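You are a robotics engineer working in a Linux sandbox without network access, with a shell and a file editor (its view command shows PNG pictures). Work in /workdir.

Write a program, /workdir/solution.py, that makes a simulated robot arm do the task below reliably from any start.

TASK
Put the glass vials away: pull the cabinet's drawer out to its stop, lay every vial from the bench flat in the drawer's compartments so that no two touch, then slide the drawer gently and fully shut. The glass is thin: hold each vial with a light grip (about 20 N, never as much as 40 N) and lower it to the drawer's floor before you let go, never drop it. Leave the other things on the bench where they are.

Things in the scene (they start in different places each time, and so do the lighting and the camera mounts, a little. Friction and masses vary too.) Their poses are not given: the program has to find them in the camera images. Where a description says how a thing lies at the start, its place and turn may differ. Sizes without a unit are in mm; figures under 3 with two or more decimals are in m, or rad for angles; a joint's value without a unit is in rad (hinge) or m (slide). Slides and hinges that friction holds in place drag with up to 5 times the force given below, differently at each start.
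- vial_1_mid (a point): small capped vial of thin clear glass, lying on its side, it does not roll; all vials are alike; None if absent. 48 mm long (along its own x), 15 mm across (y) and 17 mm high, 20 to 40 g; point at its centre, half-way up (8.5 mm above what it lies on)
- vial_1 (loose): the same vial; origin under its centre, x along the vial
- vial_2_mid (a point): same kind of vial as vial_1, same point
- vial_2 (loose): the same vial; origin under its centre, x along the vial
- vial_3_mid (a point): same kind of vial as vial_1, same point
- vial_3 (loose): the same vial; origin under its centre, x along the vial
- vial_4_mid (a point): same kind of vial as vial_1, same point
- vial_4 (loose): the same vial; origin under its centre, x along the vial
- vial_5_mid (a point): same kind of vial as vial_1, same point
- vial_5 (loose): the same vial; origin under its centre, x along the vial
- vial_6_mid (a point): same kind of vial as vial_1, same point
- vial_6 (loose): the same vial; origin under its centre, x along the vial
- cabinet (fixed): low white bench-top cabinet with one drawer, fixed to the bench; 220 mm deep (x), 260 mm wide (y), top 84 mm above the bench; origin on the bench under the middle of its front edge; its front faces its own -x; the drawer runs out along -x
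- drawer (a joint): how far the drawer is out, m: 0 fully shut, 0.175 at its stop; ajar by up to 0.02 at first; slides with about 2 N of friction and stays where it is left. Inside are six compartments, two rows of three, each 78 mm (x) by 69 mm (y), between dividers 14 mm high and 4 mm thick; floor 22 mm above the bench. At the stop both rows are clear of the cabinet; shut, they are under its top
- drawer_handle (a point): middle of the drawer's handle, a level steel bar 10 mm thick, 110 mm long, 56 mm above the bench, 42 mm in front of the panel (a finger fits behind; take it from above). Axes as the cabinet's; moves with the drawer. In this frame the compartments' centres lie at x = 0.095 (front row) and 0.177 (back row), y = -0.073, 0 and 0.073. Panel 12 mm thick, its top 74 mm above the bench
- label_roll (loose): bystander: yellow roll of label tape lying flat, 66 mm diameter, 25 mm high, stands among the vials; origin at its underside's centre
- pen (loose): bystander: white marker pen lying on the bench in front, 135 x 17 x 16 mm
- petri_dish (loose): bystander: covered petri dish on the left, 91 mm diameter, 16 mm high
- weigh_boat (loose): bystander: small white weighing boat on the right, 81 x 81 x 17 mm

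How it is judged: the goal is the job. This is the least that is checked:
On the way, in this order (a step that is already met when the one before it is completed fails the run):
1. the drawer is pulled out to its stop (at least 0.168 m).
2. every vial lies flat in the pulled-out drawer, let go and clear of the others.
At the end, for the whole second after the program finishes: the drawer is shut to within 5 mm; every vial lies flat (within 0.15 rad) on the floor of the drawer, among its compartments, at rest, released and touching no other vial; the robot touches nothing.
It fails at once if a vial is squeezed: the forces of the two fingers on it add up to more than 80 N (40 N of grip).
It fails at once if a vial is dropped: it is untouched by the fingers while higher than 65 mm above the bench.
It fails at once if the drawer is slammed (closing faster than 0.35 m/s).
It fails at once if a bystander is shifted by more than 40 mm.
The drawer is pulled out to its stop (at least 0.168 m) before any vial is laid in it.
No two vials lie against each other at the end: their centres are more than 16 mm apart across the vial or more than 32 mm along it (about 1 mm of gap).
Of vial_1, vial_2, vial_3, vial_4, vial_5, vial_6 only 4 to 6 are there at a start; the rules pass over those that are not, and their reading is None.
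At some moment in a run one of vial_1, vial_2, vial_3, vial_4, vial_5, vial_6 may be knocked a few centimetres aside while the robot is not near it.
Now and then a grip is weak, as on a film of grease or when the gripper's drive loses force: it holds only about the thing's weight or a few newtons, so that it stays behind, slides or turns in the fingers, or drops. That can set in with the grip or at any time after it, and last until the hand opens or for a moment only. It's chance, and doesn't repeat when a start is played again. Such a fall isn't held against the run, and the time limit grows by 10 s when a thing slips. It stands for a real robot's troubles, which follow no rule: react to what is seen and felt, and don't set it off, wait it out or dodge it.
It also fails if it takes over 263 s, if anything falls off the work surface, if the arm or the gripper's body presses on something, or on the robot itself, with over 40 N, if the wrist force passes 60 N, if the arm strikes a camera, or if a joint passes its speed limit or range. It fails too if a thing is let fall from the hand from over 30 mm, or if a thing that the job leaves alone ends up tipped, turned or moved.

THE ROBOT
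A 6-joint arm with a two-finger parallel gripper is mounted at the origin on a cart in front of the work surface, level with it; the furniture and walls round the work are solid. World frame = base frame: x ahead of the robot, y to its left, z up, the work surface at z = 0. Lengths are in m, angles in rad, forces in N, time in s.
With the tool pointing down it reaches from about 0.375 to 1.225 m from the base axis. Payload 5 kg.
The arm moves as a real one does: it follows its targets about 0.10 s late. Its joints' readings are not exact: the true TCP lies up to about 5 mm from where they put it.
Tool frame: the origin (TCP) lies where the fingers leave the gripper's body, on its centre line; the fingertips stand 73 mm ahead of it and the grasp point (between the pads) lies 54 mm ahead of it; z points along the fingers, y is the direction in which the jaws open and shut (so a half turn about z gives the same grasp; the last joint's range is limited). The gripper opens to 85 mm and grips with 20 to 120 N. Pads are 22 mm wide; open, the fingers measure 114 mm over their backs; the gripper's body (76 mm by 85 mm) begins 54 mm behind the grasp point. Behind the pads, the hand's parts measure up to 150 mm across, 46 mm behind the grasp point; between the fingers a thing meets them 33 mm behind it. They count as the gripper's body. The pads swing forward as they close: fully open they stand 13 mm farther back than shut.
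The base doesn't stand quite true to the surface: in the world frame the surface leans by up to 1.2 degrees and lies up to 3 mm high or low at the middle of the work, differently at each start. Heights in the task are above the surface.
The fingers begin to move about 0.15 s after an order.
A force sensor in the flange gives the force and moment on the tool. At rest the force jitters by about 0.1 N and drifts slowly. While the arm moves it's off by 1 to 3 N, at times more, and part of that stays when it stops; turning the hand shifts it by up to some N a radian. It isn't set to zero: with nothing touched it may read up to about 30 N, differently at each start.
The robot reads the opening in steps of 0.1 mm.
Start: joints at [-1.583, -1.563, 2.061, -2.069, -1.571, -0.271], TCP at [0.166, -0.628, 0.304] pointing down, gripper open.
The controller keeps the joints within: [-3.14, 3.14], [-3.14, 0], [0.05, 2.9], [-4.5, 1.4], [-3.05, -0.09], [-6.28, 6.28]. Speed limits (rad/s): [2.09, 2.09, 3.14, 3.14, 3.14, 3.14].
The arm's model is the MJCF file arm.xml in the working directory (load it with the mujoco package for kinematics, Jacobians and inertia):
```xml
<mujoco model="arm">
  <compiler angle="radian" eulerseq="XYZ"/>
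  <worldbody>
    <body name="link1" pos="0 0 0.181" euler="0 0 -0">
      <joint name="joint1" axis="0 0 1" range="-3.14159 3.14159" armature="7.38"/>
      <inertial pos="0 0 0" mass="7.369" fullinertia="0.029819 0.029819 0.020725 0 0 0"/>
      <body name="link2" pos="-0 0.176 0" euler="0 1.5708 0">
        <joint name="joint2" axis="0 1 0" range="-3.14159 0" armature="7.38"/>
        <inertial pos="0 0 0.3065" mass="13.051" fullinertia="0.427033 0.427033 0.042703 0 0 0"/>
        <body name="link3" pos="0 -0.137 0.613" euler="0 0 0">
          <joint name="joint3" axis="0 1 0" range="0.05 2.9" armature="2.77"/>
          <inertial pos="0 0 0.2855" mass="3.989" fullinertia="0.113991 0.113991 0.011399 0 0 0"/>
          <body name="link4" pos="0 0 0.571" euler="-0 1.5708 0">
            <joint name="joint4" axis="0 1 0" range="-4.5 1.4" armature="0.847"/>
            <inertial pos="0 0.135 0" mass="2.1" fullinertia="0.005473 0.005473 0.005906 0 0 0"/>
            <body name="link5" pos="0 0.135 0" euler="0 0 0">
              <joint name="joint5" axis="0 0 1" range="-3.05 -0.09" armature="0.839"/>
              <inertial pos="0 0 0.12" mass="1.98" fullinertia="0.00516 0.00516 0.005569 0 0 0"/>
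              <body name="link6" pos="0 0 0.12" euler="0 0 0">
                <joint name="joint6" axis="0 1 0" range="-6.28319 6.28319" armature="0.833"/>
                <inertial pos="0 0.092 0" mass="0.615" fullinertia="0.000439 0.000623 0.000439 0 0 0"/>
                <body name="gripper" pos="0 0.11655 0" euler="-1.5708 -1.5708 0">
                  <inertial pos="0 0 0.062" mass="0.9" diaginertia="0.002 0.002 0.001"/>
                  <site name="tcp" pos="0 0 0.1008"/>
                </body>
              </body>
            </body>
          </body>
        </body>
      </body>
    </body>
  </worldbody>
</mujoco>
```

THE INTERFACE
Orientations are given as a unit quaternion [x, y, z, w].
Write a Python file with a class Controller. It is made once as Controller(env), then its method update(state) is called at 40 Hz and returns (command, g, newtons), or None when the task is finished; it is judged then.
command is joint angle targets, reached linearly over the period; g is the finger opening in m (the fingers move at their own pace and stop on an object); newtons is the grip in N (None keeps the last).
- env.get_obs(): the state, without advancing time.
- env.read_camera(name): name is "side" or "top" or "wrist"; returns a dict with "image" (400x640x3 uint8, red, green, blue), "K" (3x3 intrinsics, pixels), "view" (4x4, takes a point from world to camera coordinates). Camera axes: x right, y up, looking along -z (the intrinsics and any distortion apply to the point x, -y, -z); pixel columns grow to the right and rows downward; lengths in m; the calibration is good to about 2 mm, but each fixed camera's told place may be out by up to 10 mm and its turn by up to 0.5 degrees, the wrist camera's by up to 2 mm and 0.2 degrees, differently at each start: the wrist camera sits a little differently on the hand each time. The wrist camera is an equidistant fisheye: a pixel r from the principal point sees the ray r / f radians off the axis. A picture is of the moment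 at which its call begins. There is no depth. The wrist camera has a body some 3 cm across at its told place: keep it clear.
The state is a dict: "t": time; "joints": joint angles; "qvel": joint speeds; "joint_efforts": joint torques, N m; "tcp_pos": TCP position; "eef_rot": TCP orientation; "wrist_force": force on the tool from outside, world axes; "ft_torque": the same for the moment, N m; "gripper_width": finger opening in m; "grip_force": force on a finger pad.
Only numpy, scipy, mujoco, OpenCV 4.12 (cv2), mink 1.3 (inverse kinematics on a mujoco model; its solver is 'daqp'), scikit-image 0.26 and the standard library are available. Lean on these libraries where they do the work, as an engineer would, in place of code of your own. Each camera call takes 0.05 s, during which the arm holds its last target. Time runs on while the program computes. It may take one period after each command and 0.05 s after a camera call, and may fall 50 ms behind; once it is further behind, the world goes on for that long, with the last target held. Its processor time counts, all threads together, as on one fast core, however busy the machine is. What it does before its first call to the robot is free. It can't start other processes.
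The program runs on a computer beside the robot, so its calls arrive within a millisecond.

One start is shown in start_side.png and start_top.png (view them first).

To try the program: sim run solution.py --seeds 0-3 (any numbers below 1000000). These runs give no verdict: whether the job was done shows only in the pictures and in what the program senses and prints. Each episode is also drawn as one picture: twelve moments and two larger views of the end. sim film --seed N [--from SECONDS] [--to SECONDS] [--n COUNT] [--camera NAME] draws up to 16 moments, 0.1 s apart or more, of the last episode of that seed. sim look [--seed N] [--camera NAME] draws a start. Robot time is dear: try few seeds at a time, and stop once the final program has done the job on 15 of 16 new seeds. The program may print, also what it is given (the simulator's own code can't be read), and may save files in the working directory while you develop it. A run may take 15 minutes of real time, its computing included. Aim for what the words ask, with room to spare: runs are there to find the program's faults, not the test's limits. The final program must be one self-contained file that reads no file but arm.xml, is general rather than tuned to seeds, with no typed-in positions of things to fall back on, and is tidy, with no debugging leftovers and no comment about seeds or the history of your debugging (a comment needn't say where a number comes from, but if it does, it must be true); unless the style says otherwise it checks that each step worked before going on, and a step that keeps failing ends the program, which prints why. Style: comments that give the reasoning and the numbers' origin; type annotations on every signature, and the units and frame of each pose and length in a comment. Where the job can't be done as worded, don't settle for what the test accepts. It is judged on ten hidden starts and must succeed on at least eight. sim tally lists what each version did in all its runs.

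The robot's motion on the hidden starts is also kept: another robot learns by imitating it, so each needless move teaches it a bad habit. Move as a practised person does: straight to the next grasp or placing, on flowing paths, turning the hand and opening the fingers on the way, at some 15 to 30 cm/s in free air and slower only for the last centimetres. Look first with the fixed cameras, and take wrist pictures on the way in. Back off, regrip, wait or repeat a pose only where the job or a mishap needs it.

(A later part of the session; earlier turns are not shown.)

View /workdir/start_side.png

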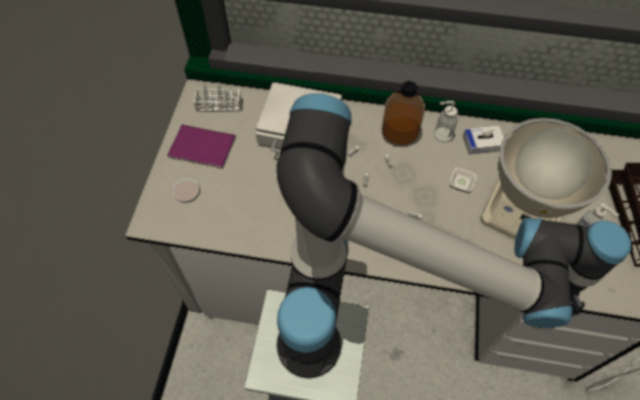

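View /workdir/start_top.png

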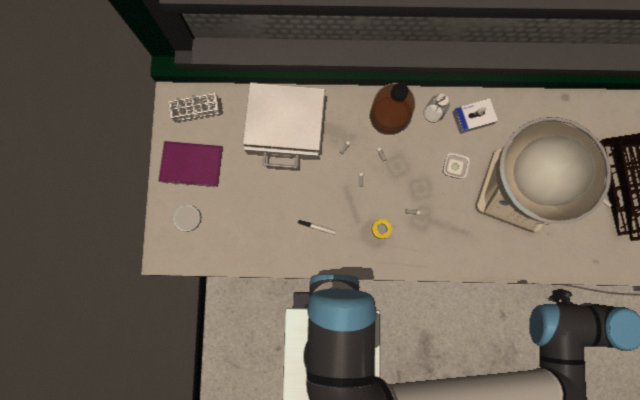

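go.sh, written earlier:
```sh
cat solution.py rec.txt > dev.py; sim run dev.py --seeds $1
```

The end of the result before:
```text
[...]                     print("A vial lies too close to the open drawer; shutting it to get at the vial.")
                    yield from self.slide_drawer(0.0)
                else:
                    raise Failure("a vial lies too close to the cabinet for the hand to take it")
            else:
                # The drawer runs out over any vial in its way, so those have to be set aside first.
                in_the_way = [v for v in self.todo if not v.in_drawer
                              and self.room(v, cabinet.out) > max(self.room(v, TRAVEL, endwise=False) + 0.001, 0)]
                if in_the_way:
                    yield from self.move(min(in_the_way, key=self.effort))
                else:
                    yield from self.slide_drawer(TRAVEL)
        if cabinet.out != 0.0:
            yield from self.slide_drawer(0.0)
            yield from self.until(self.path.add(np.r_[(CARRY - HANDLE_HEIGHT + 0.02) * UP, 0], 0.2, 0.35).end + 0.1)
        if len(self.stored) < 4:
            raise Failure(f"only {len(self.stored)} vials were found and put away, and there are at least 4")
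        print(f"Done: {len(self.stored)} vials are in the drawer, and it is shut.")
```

```bash
cd /workdir && wc -l solution.py && sed -n 1,420p solution.py
```

```bash
cd /workdir && sed -n 420,800p solution.py
```

```bash
cd /workdir && sed -n '800,$p' solution.py; cat go.sh rec.txt
```

```text
1201 solution.py
"""Put the glass vials away in the cabinet's drawer.

The top camera finds the cabinet and the vials; wrist pictures taken on the way in correct each
reach; heights come from touch, because the cameras give no depth and the bench leans.

Units are m, rad, N and s. Frames:
  world    the robot's base frame.
  cabinet  origin on the bench under the middle of the front edge, x into the cabinet, z up.
  drawer   the cabinet frame carried along with the drawer (the same when it is shut).
  hand     origin midway between the shut fingertips, x towards the wrist camera, y along the jaws.
The hand always points down, so its pose is [x, y, z, heading of its x axis] in the world frame.
A "height" is measured from the bench, a "z" in the world frame.
"""
from __future__ import annotations

from collections import deque
from collections.abc import Callable, Generator, Sequence
from dataclasses import dataclass
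from typing import Any

import cv2
import mink
import mujoco
import numpy as np
from scipy.ndimage import maximum_filter1d
from scipy.optimize import least_squares
from scipy.spatial import cKDTree
from scipy.spatial.distance import cdist
from scipy.spatial.transform import Rotation

cv2.setNumThreads(1)  # processor time is charged for all threads together

Array = np.ndarray
Steps = Generator[None, None, Any]  # an activity that yields once per control period
Lift = Callable[[Array], Array]  # world xy -> the world xyz at which a vial's centre would lie

# Sizes from the task description (m).
PERIOD = 0.025  # s
TIP = 0.073  # TCP to the shut fingertips
VIAL_LENGTH, VIAL_WIDTH, VIAL_HEIGHT = 0.048, 0.015, 0.017
CABINET_DEPTH, CABINET_HALF_WIDTH, CABINET_TOP = 0.220, 0.130, 0.084
PANEL_THICKNESS, PANEL_TOP = 0.012, 0.074
HANDLE_HALF_LENGTH, HANDLE_HEIGHT, HANDLE_THICKNESS = 0.055, 0.056, 0.010
TRAVEL, FLOOR, DIVIDER_TOP = 0.175, 0.022, 0.036
DIVIDER_Y = 0.0365  # of the two long dividers, either side of the middle
COMPARTMENT_HALF = np.array([0.039, 0.0345])
BYSTANDER_TOP = 0.025  # the tallest of them, the label roll
# Measured in wrist pictures (m): the gap behind the shut panel, and the drawer's side walls.
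PANEL_GAP, WALL_HALF_WIDTH, WALL_TOP = 0.003, 0.112, 0.058
HANDLE_X = -(PANEL_GAP + PANEL_THICKNESS + 0.042)  # drawer frame
# Compartment centres (drawer frame), left column first: the vials come from the right, so none is
# carried over one that is already laid.
COMPARTMENTS = np.array([(HANDLE_X + x, y) for y in (0.073, 0, -0.073) for x in (0.177, 0.095)])

GRIP = 20.0  # N, the lightest there is; also ample for the drawer's drag
OPEN, NARROW, WIDE = 0.032, 0.023, 0.062  # openings: across a vial, the same in a tight place, end to end
TIP_HEIGHT = 0.004  # fingertips above what a vial lies on: well below its middle
CARRY = CABINET_TOP + 0.016  # fingertip height in transit
HOVER = 0.060  # fingertip height down to which the hand sinks while it is still being steered
# Contact is stiff, some 130 N/mm by measurement, and the arm runs on for a period or two after a
# touch, so the speed sets the force: about 3 N per mm/s.
CREEP = 0.005  # m/s
DESCENT = 0.14  # m/s, until the last centimetre or so
SPEED, TURN_RATE = 0.27, 1.6  # in free air: m/s, and rad/s (half the wrist's limit)
UP = np.array([0.0, 0.0, 1.0])
TRIES = 5  # of any one step


class Failure(Exception):
    """A step cannot be done; the message says why."""


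class Slipped(Exception):
    """The fingers have closed on nothing where a vial was."""


def unit(angle: float) -> Array:
    return np.array([np.cos(angle), np.sin(angle)])


def to_frame(xy: Array, origin: Array, yaw: float) -> Array:
    """World xy (m) expressed in the level frame at `origin` turned by `yaw` (rad)."""
    return (xy[..., :2] - origin[:2]) @ np.column_stack([unit(yaw), unit(yaw + np.pi / 2)])


def nearest_turn(angle: float, to: float, period: float) -> float:
    """`angle` plus the whole number of `period`s that brings it closest to `to` (rad)."""
    return to + (angle - to + period / 2) % period - period / 2


def grid(centre: Array, yaw: float, half: Sequence[float], cell: float) -> Array:
    """World xy (m) of a grid about `centre`, its rows advancing along `yaw`; `half` and `cell` in m."""
    u, v = (np.arange(-round(h / cell), round(h / cell) + 1) * cell for h in half)
    return centre[:2] + u[:, None, None] * unit(yaw) + v[None, :, None] * unit(yaw + np.pi / 2)


def turned(image: Array, yaw: float, back: bool = False) -> Array:
    """An image on a grid, resampled on the same grid turned by `yaw` (rad), or the reverse."""
    rows, cols = image.shape
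    matrix = cv2.getRotationMatrix2D(((cols - 1) / 2, (rows - 1) / 2), -np.degrees(yaw), 1)
    flags = cv2.INTER_LINEAR | (cv2.WARP_INVERSE_MAP if back else 0)
    return cv2.warpAffine(image, matrix, (cols, rows), flags=flags, borderMode=cv2.BORDER_REPLICATE)


# ---------------------------------------------------------------------------------------- seeing


class Shot:
    """One picture with its calibration, as the layers that the detectors work on."""

    def __init__(self, raw: dict[str, Any], wrist: bool) -> None:
        self.K, self.view, self.wrist = np.asarray(raw["K"]), np.array(raw["view"]), wrist
        self.eye = -self.view[:3, :3].T @ self.view[:3, 3]  # camera position, world
        rgb = raw["image"].astype(np.float32)
        soft = cv2.GaussianBlur(rgb, (0, 0), 0.7)
        # Log brightness, in blue, where white things differ most from the beige bench.
        self.shade = np.log(rgb[..., 2] + 20)
        # Log of blue over red: shadows and stains all but cancel, and glass stands out.
        self.tint = np.log((soft[..., 2] + 3) / (soft[..., 0] + 3))
        # The black fingers, which never reach above row 235 of the wrist picture.
        fingers = ((soft[..., 0] < 30) & wrist).astype(np.uint8)
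        fingers[:235] = 0
        self.blind = cv2.dilate(fingers, np.ones((5, 5), np.uint8))

    def project(self, points: Array) -> Array:
        """Pixels (column, row) of world points (m)."""
        p = (points @ self.view[:3, :3].T + self.view[:3, 3]) * [1, -1, -1]
        if self.wrist:  # equidistant fisheye
            radius = np.maximum(np.hypot(p[..., 0], p[..., 1]), 1e-9)
            scale = np.arctan2(radius, p[..., 2]) / radius
        else:
            scale = 1 / p[..., 2]
        return p[..., :2] * scale[..., None] * self.K[0, 0] + self.K[:2, 2]

    def sample(self, layer: Array, points: Array) -> tuple[Array, Array]:
        """A layer's values at a 2-D array of world points (m), and which of them are out of sight."""
        pixels = self.project(points).astype(np.float32)
        return (cv2.remap(layer, pixels, None, cv2.INTER_LINEAR),
                cv2.remap(self.blind, pixels, None, cv2.INTER_NEAREST, borderValue=1) > 0)

    def slant(self, point: Array) -> float:
        """Tangent of the angle from the vertical at which a world point (m) is seen."""
        return float(np.linalg.norm((self.eye - point)[:2]) / (self.eye - point)[2])

    def ignore(self, corners: Array) -> None:
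        """Count what lies behind the convex hull of these world points (m) as out of sight."""
        cv2.fillConvexPoly(self.blind, cv2.convexHull(self.project(corners).round().astype(np.int32)), 1)


class Bench:
    """The bench's plane in the world frame, with its uncertainty: a linear least-squares estimate
    of [z at `middle`, slope along x, slope along y]."""

    def __init__(self, middle: Array) -> None:
        self.middle = middle  # world xy of the middle of the work
        # Prior: 3 mm high or low plus the arm's own 5 mm, and a lean of up to 0.021 rad.
        self.information = np.diag(np.array([0.0035, 0.012, 0.012]) ** -2)
        self.evidence = np.zeros(3)
        self.plane = np.zeros(3)

    def row(self, xy: Array) -> Array:
        """The coefficients that give the plane's z at world `xy`."""
        return np.r_[1, xy[:2] - self.middle]

    def learn(self, row: Array, value: float, sigma: float) -> None:
        """Take in the measurement row . plane = value, with standard deviation `sigma`."""
        self.information += np.outer(row, row) / sigma**2
        self.evidence += row * value / sigma**2
        self.plane = np.linalg.solve(self.information, self.evidence)

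    def doubt(self, row: Array) -> float:
        """Standard deviation of row . plane (m), with 0.4 mm for the arm's local errors."""
        return float(np.sqrt(row @ np.linalg.solve(self.information, row) + 0.0004**2))

    def z(self, xy: Array) -> Array:
        return self.plane[0] + (xy[..., :2] - self.middle) @ self.plane[1:]

    def above(self, xy: Array, height: float) -> Array:
        """World points `height` (m) above the bench at world `xy`."""
        return np.concatenate([xy[..., :2], (self.z(xy) + height)[..., None]], axis=-1)


def bright_edges() -> tuple[Array, Array, Array]:
    """Points (cabinet frame, drawer shut) round the bright tops of the cabinet and the panel, the
    direction in which the bright side lies, and whether each point moves with the drawer."""
    depth, half, top = CABINET_DEPTH, CABINET_HALF_WIDTH, CABINET_TOP
    end, front = half - 0.01, -PANEL_GAP - PANEL_THICKNESS
    edges = [((0, -end, top), (0, end, top), (1, 0, 0), 0),
             ((depth, -end, top), (depth, end, top), (-1, 0, 0), 0),
             ((0.01, -half, top), (depth - 0.01, -half, top), (0, 1, 0), 0),
             ((0.01, half, top), (depth - 0.01, half, top), (0, -1, 0), 0),
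             ((front, -end, PANEL_TOP), (front, end, PANEL_TOP), (1, 0, 0), 1),
             ((-PANEL_GAP, -end, PANEL_TOP), (-PANEL_GAP, end, PANEL_TOP), (-1, 0, 0), 1)]
    rows = np.array([[*p, *inward, moves] for a, b, inward, moves in edges for p in np.linspace(a, b, 24)])
    return rows[:, :3], rows[:, 3:6], rows[:, 6] > 0


EDGE, INWARD, ON_DRAWER = bright_edges()


def cabinet_to_world(pose: Array, local: Array) -> Array:
    """World points of cabinet-frame points (m); `pose` as Cabinet.pose, whose slopes are small."""
    x, y, z, yaw, slope_x, slope_y = pose[:6]
    u, v, h = np.moveaxis(local, -1, 0)
    dx, dy = u * np.cos(yaw) - v * np.sin(yaw), u * np.sin(yaw) + v * np.cos(yaw)
    return np.stack([x + dx - slope_x * h, y + dy - slope_y * h, z + h + slope_x * dx + slope_y * dy], -1)


def edges_at(out: float) -> Array:
    """EDGE with the drawer `out` (m)."""
    return EDGE - np.outer(ON_DRAWER, [out, 0, 0])


class Cabinet:
    """The cabinet and its drawer, located by fitting their bright edges to pictures."""

    # How far each entry of the pose may be from what the top camera says.
    SPREAD = np.array([0.02, 0.02, 0.008, 0.03, 0.012, 0.012, 0.01])

    def __init__(self, top: Shot) -> None:
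        """Find the 220 x 260 mm bright rectangle within the arm's reach, facing the robot."""
        cell, middle, half = 0.003, np.array([0.75, 0.0]), (0.5, 0.5)
        xy = grid(middle, 0, half, cell)
        shade, _ = top.sample(top.shade, np.dstack([xy, np.full(xy.shape[:2], CABINET_TOP)]))
        a, b = round(CABINET_DEPTH / 2 / cell), round(CABINET_HALF_WIDTH / cell)
        matches = []
        for yaw in np.arange(-0.4, 0.41, 0.025):
            image = turned(shade, yaw)
            # Steps are clipped so that one hard edge cannot stand in for four.
            along = cv2.blur(cv2.Sobel(image, -1, 0, 1, scale=0.25).clip(-0.15, 0.15), (2 * b, 1))
            across = cv2.blur(cv2.Sobel(image, -1, 1, 0, scale=0.25).clip(-0.15, 0.15), (1, 2 * a))
            sides = np.stack([along[:-2 * a, b:-b], -along[2 * a:, b:-b],
                              across[a:-a, :-2 * b], -across[a:-a, 2 * b:]])
            score = sides.min(0) + sides.mean(0)
            matches.append((score.max(), yaw, *np.unravel_index(score.argmax(), score.shape)))
        score, yaw, i, j = max(matches)
        if score < 0.08:
            raise Failure("the top camera shows no cabinet")
        # World x, y, z, yaw, the bench's slopes along x and y, and how far the drawer is out.
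        self.pose = np.r_[grid(middle, yaw, half, cell)[i, j + b], 0, yaw, 0, 0, 0.01]
        self.align(top, 0.018, 0.012)
        self.prior = self.pose.copy()
        self.views: list[tuple[Shot, Array, Array, Array]] = []

    @property
    def yaw(self) -> float:
        return float(self.pose[3])

    @property
    def out(self) -> float:
        return float(self.pose[6])

    def from_drawer(self, xy: Array) -> Array:
        """World xy of drawer-frame xy (m)."""
        return self.pose[:2] + (xy - [self.out, 0]) @ np.array([unit(self.yaw), unit(self.yaw + np.pi / 2)])

    def to_drawer(self, xy: Array) -> Array:
        """Drawer-frame xy of world xy (m)."""
        return to_frame(xy, self.pose, self.yaw) + [self.out, 0]

    def edge_steps(self, shot: Shot, offsets: Array) -> tuple[Array, Array]:
        """The rise in brightness at `offsets` (m) inward of each edge point, and those world points."""
        points = cabinet_to_world(self.pose, edges_at(self.out)[:, None] + offsets[:, None] * INWARD[:, None])
        shade, blind = shot.sample(shot.shade, points)
        steps = np.gradient(cv2.GaussianBlur(shade, (7, 1), 1.2), axis=1)
        steps[maximum_filter1d(blind, 7, axis=1)] = 0
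        return steps, points

    def align(self, shot: Shot, shift: float, slide: float) -> None:
        """Coarse search, in mm steps: the cabinet up to `shift` aside, the drawer `slide` in or out (m)."""
        n, m = round(shift * 1000), round(slide * 1000)
        steps, _ = self.edge_steps(shot, np.arange(-n - m, n + m + 1) / 1000)
        steps = cv2.blur((steps / 0.06).clip(0, 1), (3, 1))  # a clear edge is one vote

        def votes(chosen: Array, axis: int) -> Array:
            return steps[chosen & (INWARD[:, axis] > 0)].sum(0) + steps[chosen & (INWARD[:, axis] < 0)].sum(0)[::-1]

        moves, slides = np.arange(-n, n + 1), np.arange(-m, m + 1)
        along = votes(~ON_DRAWER, 0)[moves + n + m, None] + votes(ON_DRAWER, 0)[moves[:, None] - slides + n + m]
        across = votes(~ON_DRAWER, 1)[moves + n + m]
        # Edges that are out of sight leave only noise to vote: then nothing is moved.
        if along.max() > 12:
            i, j = np.unravel_index(along.argmax(), along.shape)
            self.pose[:2] += moves[i] / 1000 * unit(self.yaw)
            self.pose[6] += slides[j] / 1000
        if across.max() > 6:
            self.pose[:2] += moves[across.argmax()] / 1000 * unit(self.yaw + np.pi / 2)

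    def sides_seen(self) -> int:
        """How many points on its left and right edges the wrist pictures have shown."""
        return sum(int(seen[INWARD[:, 1] != 0].sum()) for _, seen, _, _ in self.views)

    def centre_on_dividers(self, shot: Shot, bench: Bench) -> None:
        """Correct the sideways position, by up to 20 mm, from the bright tops of the long dividers."""
        offsets = np.arange(-25, 26) / 1000
        votes = np.zeros(len(offsets))
        for y in (-DIVIDER_Y, DIVIDER_Y):
            xy = grid(self.from_drawer(np.array([COMPARTMENTS[:, 0].mean(), y])), self.yaw, (0.075, 0.025), 0.001)
            shade, blind = shot.sample(shot.shade, bench.above(xy, DIVIDER_TOP))
            ridge = shade - np.maximum(np.roll(shade, 4, 1), np.roll(shade, -4, 1))
            votes += ((ridge / 0.3).clip(0, 1) * ~maximum_filter1d(blind, 9, axis=1)).sum(0)
        votes = np.convolve(votes, np.ones(3) / 3, "same")[5:-5]
        if votes.max() > 40:  # mm of divider
            self.pose[:2] += offsets[5:-5][votes.argmax()] * unit(self.yaw + np.pi / 2)

    def refine(self, shot: Shot) -> Steps:
        """Fit the whole pose to this wrist picture together with the earlier ones."""
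        # The fixed camera's errors (10 mm, and 0.5 degrees at 1.7 m) come to 25 mm.
        self.align(shot, 0.008 if self.sides_seen() > 15 else 0.025, 0.004)
        for reach in (0.006, 0.004):
            offsets = np.arange(-reach, reach + 1e-6, 0.0005)
            steps, points = self.edge_steps(shot, offsets)
            rows, peak = np.arange(len(steps)), steps.argmax(1)
            seen = (steps[rows, peak] > 0.02) & (peak > 0) & (peak < len(offsets) - 1)
            pixels = shot.project(points[rows, peak])
            further = edges_at(self.out) + offsets[peak, None] * INWARD + 0.002 * np.cross(INWARD, UP)
            normals = (shot.project(cabinet_to_world(self.pose, further)) - pixels)[:, ::-1] * [1, -1]
            views = [*self.views, (shot, seen, pixels, normals / np.linalg.norm(normals, axis=1, keepdims=True))]

            def misfit(pose: Array) -> Array:
                edges = cabinet_to_world(pose, edges_at(pose[6]))
                errors = [((s.project(edges) - p) * n).sum(1)[ok] for s, ok, p, n in views]  # pixels
                return np.concatenate([*errors, (pose - self.prior) / self.SPREAD])

            self.pose = least_squares(misfit, self.pose, loss="soft_l1", f_scale=0.7, x_scale=self.SPREAD,
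                                      max_nfev=6).x
            yield
        self.views = views

    def boxes(self, out: float) -> list[tuple[float, float, float, float, float]]:
        """Its parts with the drawer `out`, as (x from, x to, y from, y to, top): cabinet frame, m."""
        half, wall, bar = CABINET_HALF_WIDTH, WALL_HALF_WIDTH, HANDLE_THICKNESS / 2
        back, handle = -out - PANEL_GAP, HANDLE_X - out
        middle = COMPARTMENTS[:, 0].mean() - out
        return [(0, CABINET_DEPTH, -half, half, CABINET_TOP),
                (back - PANEL_THICKNESS, back, -half, half, PANEL_TOP),
                (back, 0, -wall, wall, FLOOR),
                *[(back, 0, y - 0.002, y + 0.002, WALL_TOP) for y in (0.002 - wall, wall - 0.002)],
                *[(back, 0, y - 0.002, y + 0.002, DIVIDER_TOP) for y in (-DIVIDER_Y, DIVIDER_Y)],
                *[(x - 0.002, x + 0.002, -wall, wall, DIVIDER_TOP) for x in (middle, middle + 0.082)],
                (handle - bar, handle + bar, -HANDLE_HALF_LENGTH, HANDLE_HALF_LENGTH, HANDLE_HEIGHT + bar),
                *[(handle, back, y - bar, y + bar, HANDLE_HEIGHT + bar)
                  for y in (-HANDLE_HALF_LENGTH, HANDLE_HALF_LENGTH)]]

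    def obstacles(self, out: float) -> Array:
        """Points (world x, y, height; m) at most 8 mm apart over the tops of its parts."""
        parts = [np.mgrid[x0:x1:1j * (2 + (x1 - x0) // 0.008), y0:y1:1j * (2 + (y1 - y0) // 0.008), top:top:1j]
                 .reshape(3, -1).T for x0, x1, y0, y1, top in self.boxes(out)]
        local = np.vstack(parts)
        return np.c_[self.from_drawer(local[:, :2] + [self.out, 0]), local[:, 2]]

    def hide(self, shot: Shot) -> None:
        """Blank its parts out of a picture, where their edges could pass for vials."""
        for x0, x1, y0, y1, top in self.boxes(self.out):
            bottom = top - 0.011 if top == HANDLE_HEIGHT + HANDLE_THICKNESS / 2 else FLOOR
            corners = np.mgrid[x0 - 0.002:x1 + 0.002:2j, y0 - 0.002:y1 + 0.002:2j, bottom:top:2j].reshape(3, -1).T
            shot.ignore(cabinet_to_world(self.pose, corners))


@dataclass(eq=False)
class Vial:
    xy: Array  # centre, world, m
    yaw: float  # of its axis, world, rad
    slant: float = np.inf  # tangent of the angle from the vertical at which it was last seen
    contrast: float = 0.0  # its tint against the bench's
    cut_off: bool = False  # whether it ran out of sight, so that it may be part of something longer
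    in_drawer: bool = False
    confirmed: bool = False  # whether the wrist camera has seen it
    tries: int = 0

    def outline(self) -> Array:
        """World xy (m) of points over its footprint."""
        return grid(self.xy, self.yaw, (VIAL_LENGTH / 2, VIAL_WIDTH / 2), 0.008).reshape(-1, 2)


def measure_bar(shot: Shot, xy: Array, yaw: float, lift: Lift) -> Vial | None:
    """Outline the bluish bar near world `xy`, lying along `yaw`; None unless it has a vial's size."""
    for _ in range(3):
        points = grid(xy, yaw, (0.036, 0.018), 0.001)
        image, blind = shot.sample(shot.tint, lift(points))
        rim = ~blind
        rim[4:-4, 4:-4] = False
        if not rim.any():
            return None
        ground = np.median(image[rim])
        contrast = np.median(image[20:-20, 14:-14]) - ground
        if contrast <= 0:
            return None
        # Weights saturate at about half the contrast, so the better lit side counts no more.
        weight = (((image - ground) / contrast - 0.25) / 0.3).clip(0, 1) * ~blind
        _, labels = cv2.connectedComponents((weight > 0).astype(np.uint8), connectivity=4)
        weight *= labels == labels[36, 18]
        if weight.sum() < 100:
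            return None
        xy = np.average(points.reshape(-1, 2), axis=0, weights=weight.ravel())
        variance, axes = np.linalg.eigh(np.cov(points.reshape(-1, 2).T, aweights=weight.ravel()))
        yaw = float(np.arctan2(axes[1, 1], axes[0, 1]))
    width, length = np.sqrt(12 * variance)  # of the rectangle with the same moments
    if not (0.035 < length < 0.058 and 0.009 < width < 0.021):
        return None
    if length < 0.043:
        # In deep shade the cap can drop out of the outline. It lies beyond the end that shows a
        # round thing's shading: bright in the middle, darker towards both sides.
        shade, _ = shot.sample(shot.shade, lift(grid(xy, yaw, (length / 2 + 0.008, 0.008), 0.001)))
        first, last = (end[:, 6:-6].mean() - max(end[:, :2].mean(), end[:, -2:].mean())
                       for end in (shade[:6], shade[-6:]))
        xy = xy + np.sign(last - first) * (VIAL_LENGTH - length) / 2 * unit(yaw)
    cut_off = bool(cv2.dilate(weight, np.ones((3, 3), np.uint8))[blind].any())
    return Vial(xy, yaw, shot.slant(lift(xy)), float(contrast), cut_off)


def find_on_bench(shot: Shot, centre: Array, half: float, lift: Lift) -> Steps:
    """All vial-sized bluish bars within `half` (m) of world `centre`; returns a list of Vial."""
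    xy = grid(centre, 0, (half, half), 0.002)
    image, blind = shot.sample(shot.tint, lift(xy))
    if blind.all():
        return []
    image[blind] = np.median(image[~blind])
    yaws, scores = np.arange(12) * np.pi / 12, []
    for yaw in yaws:
```

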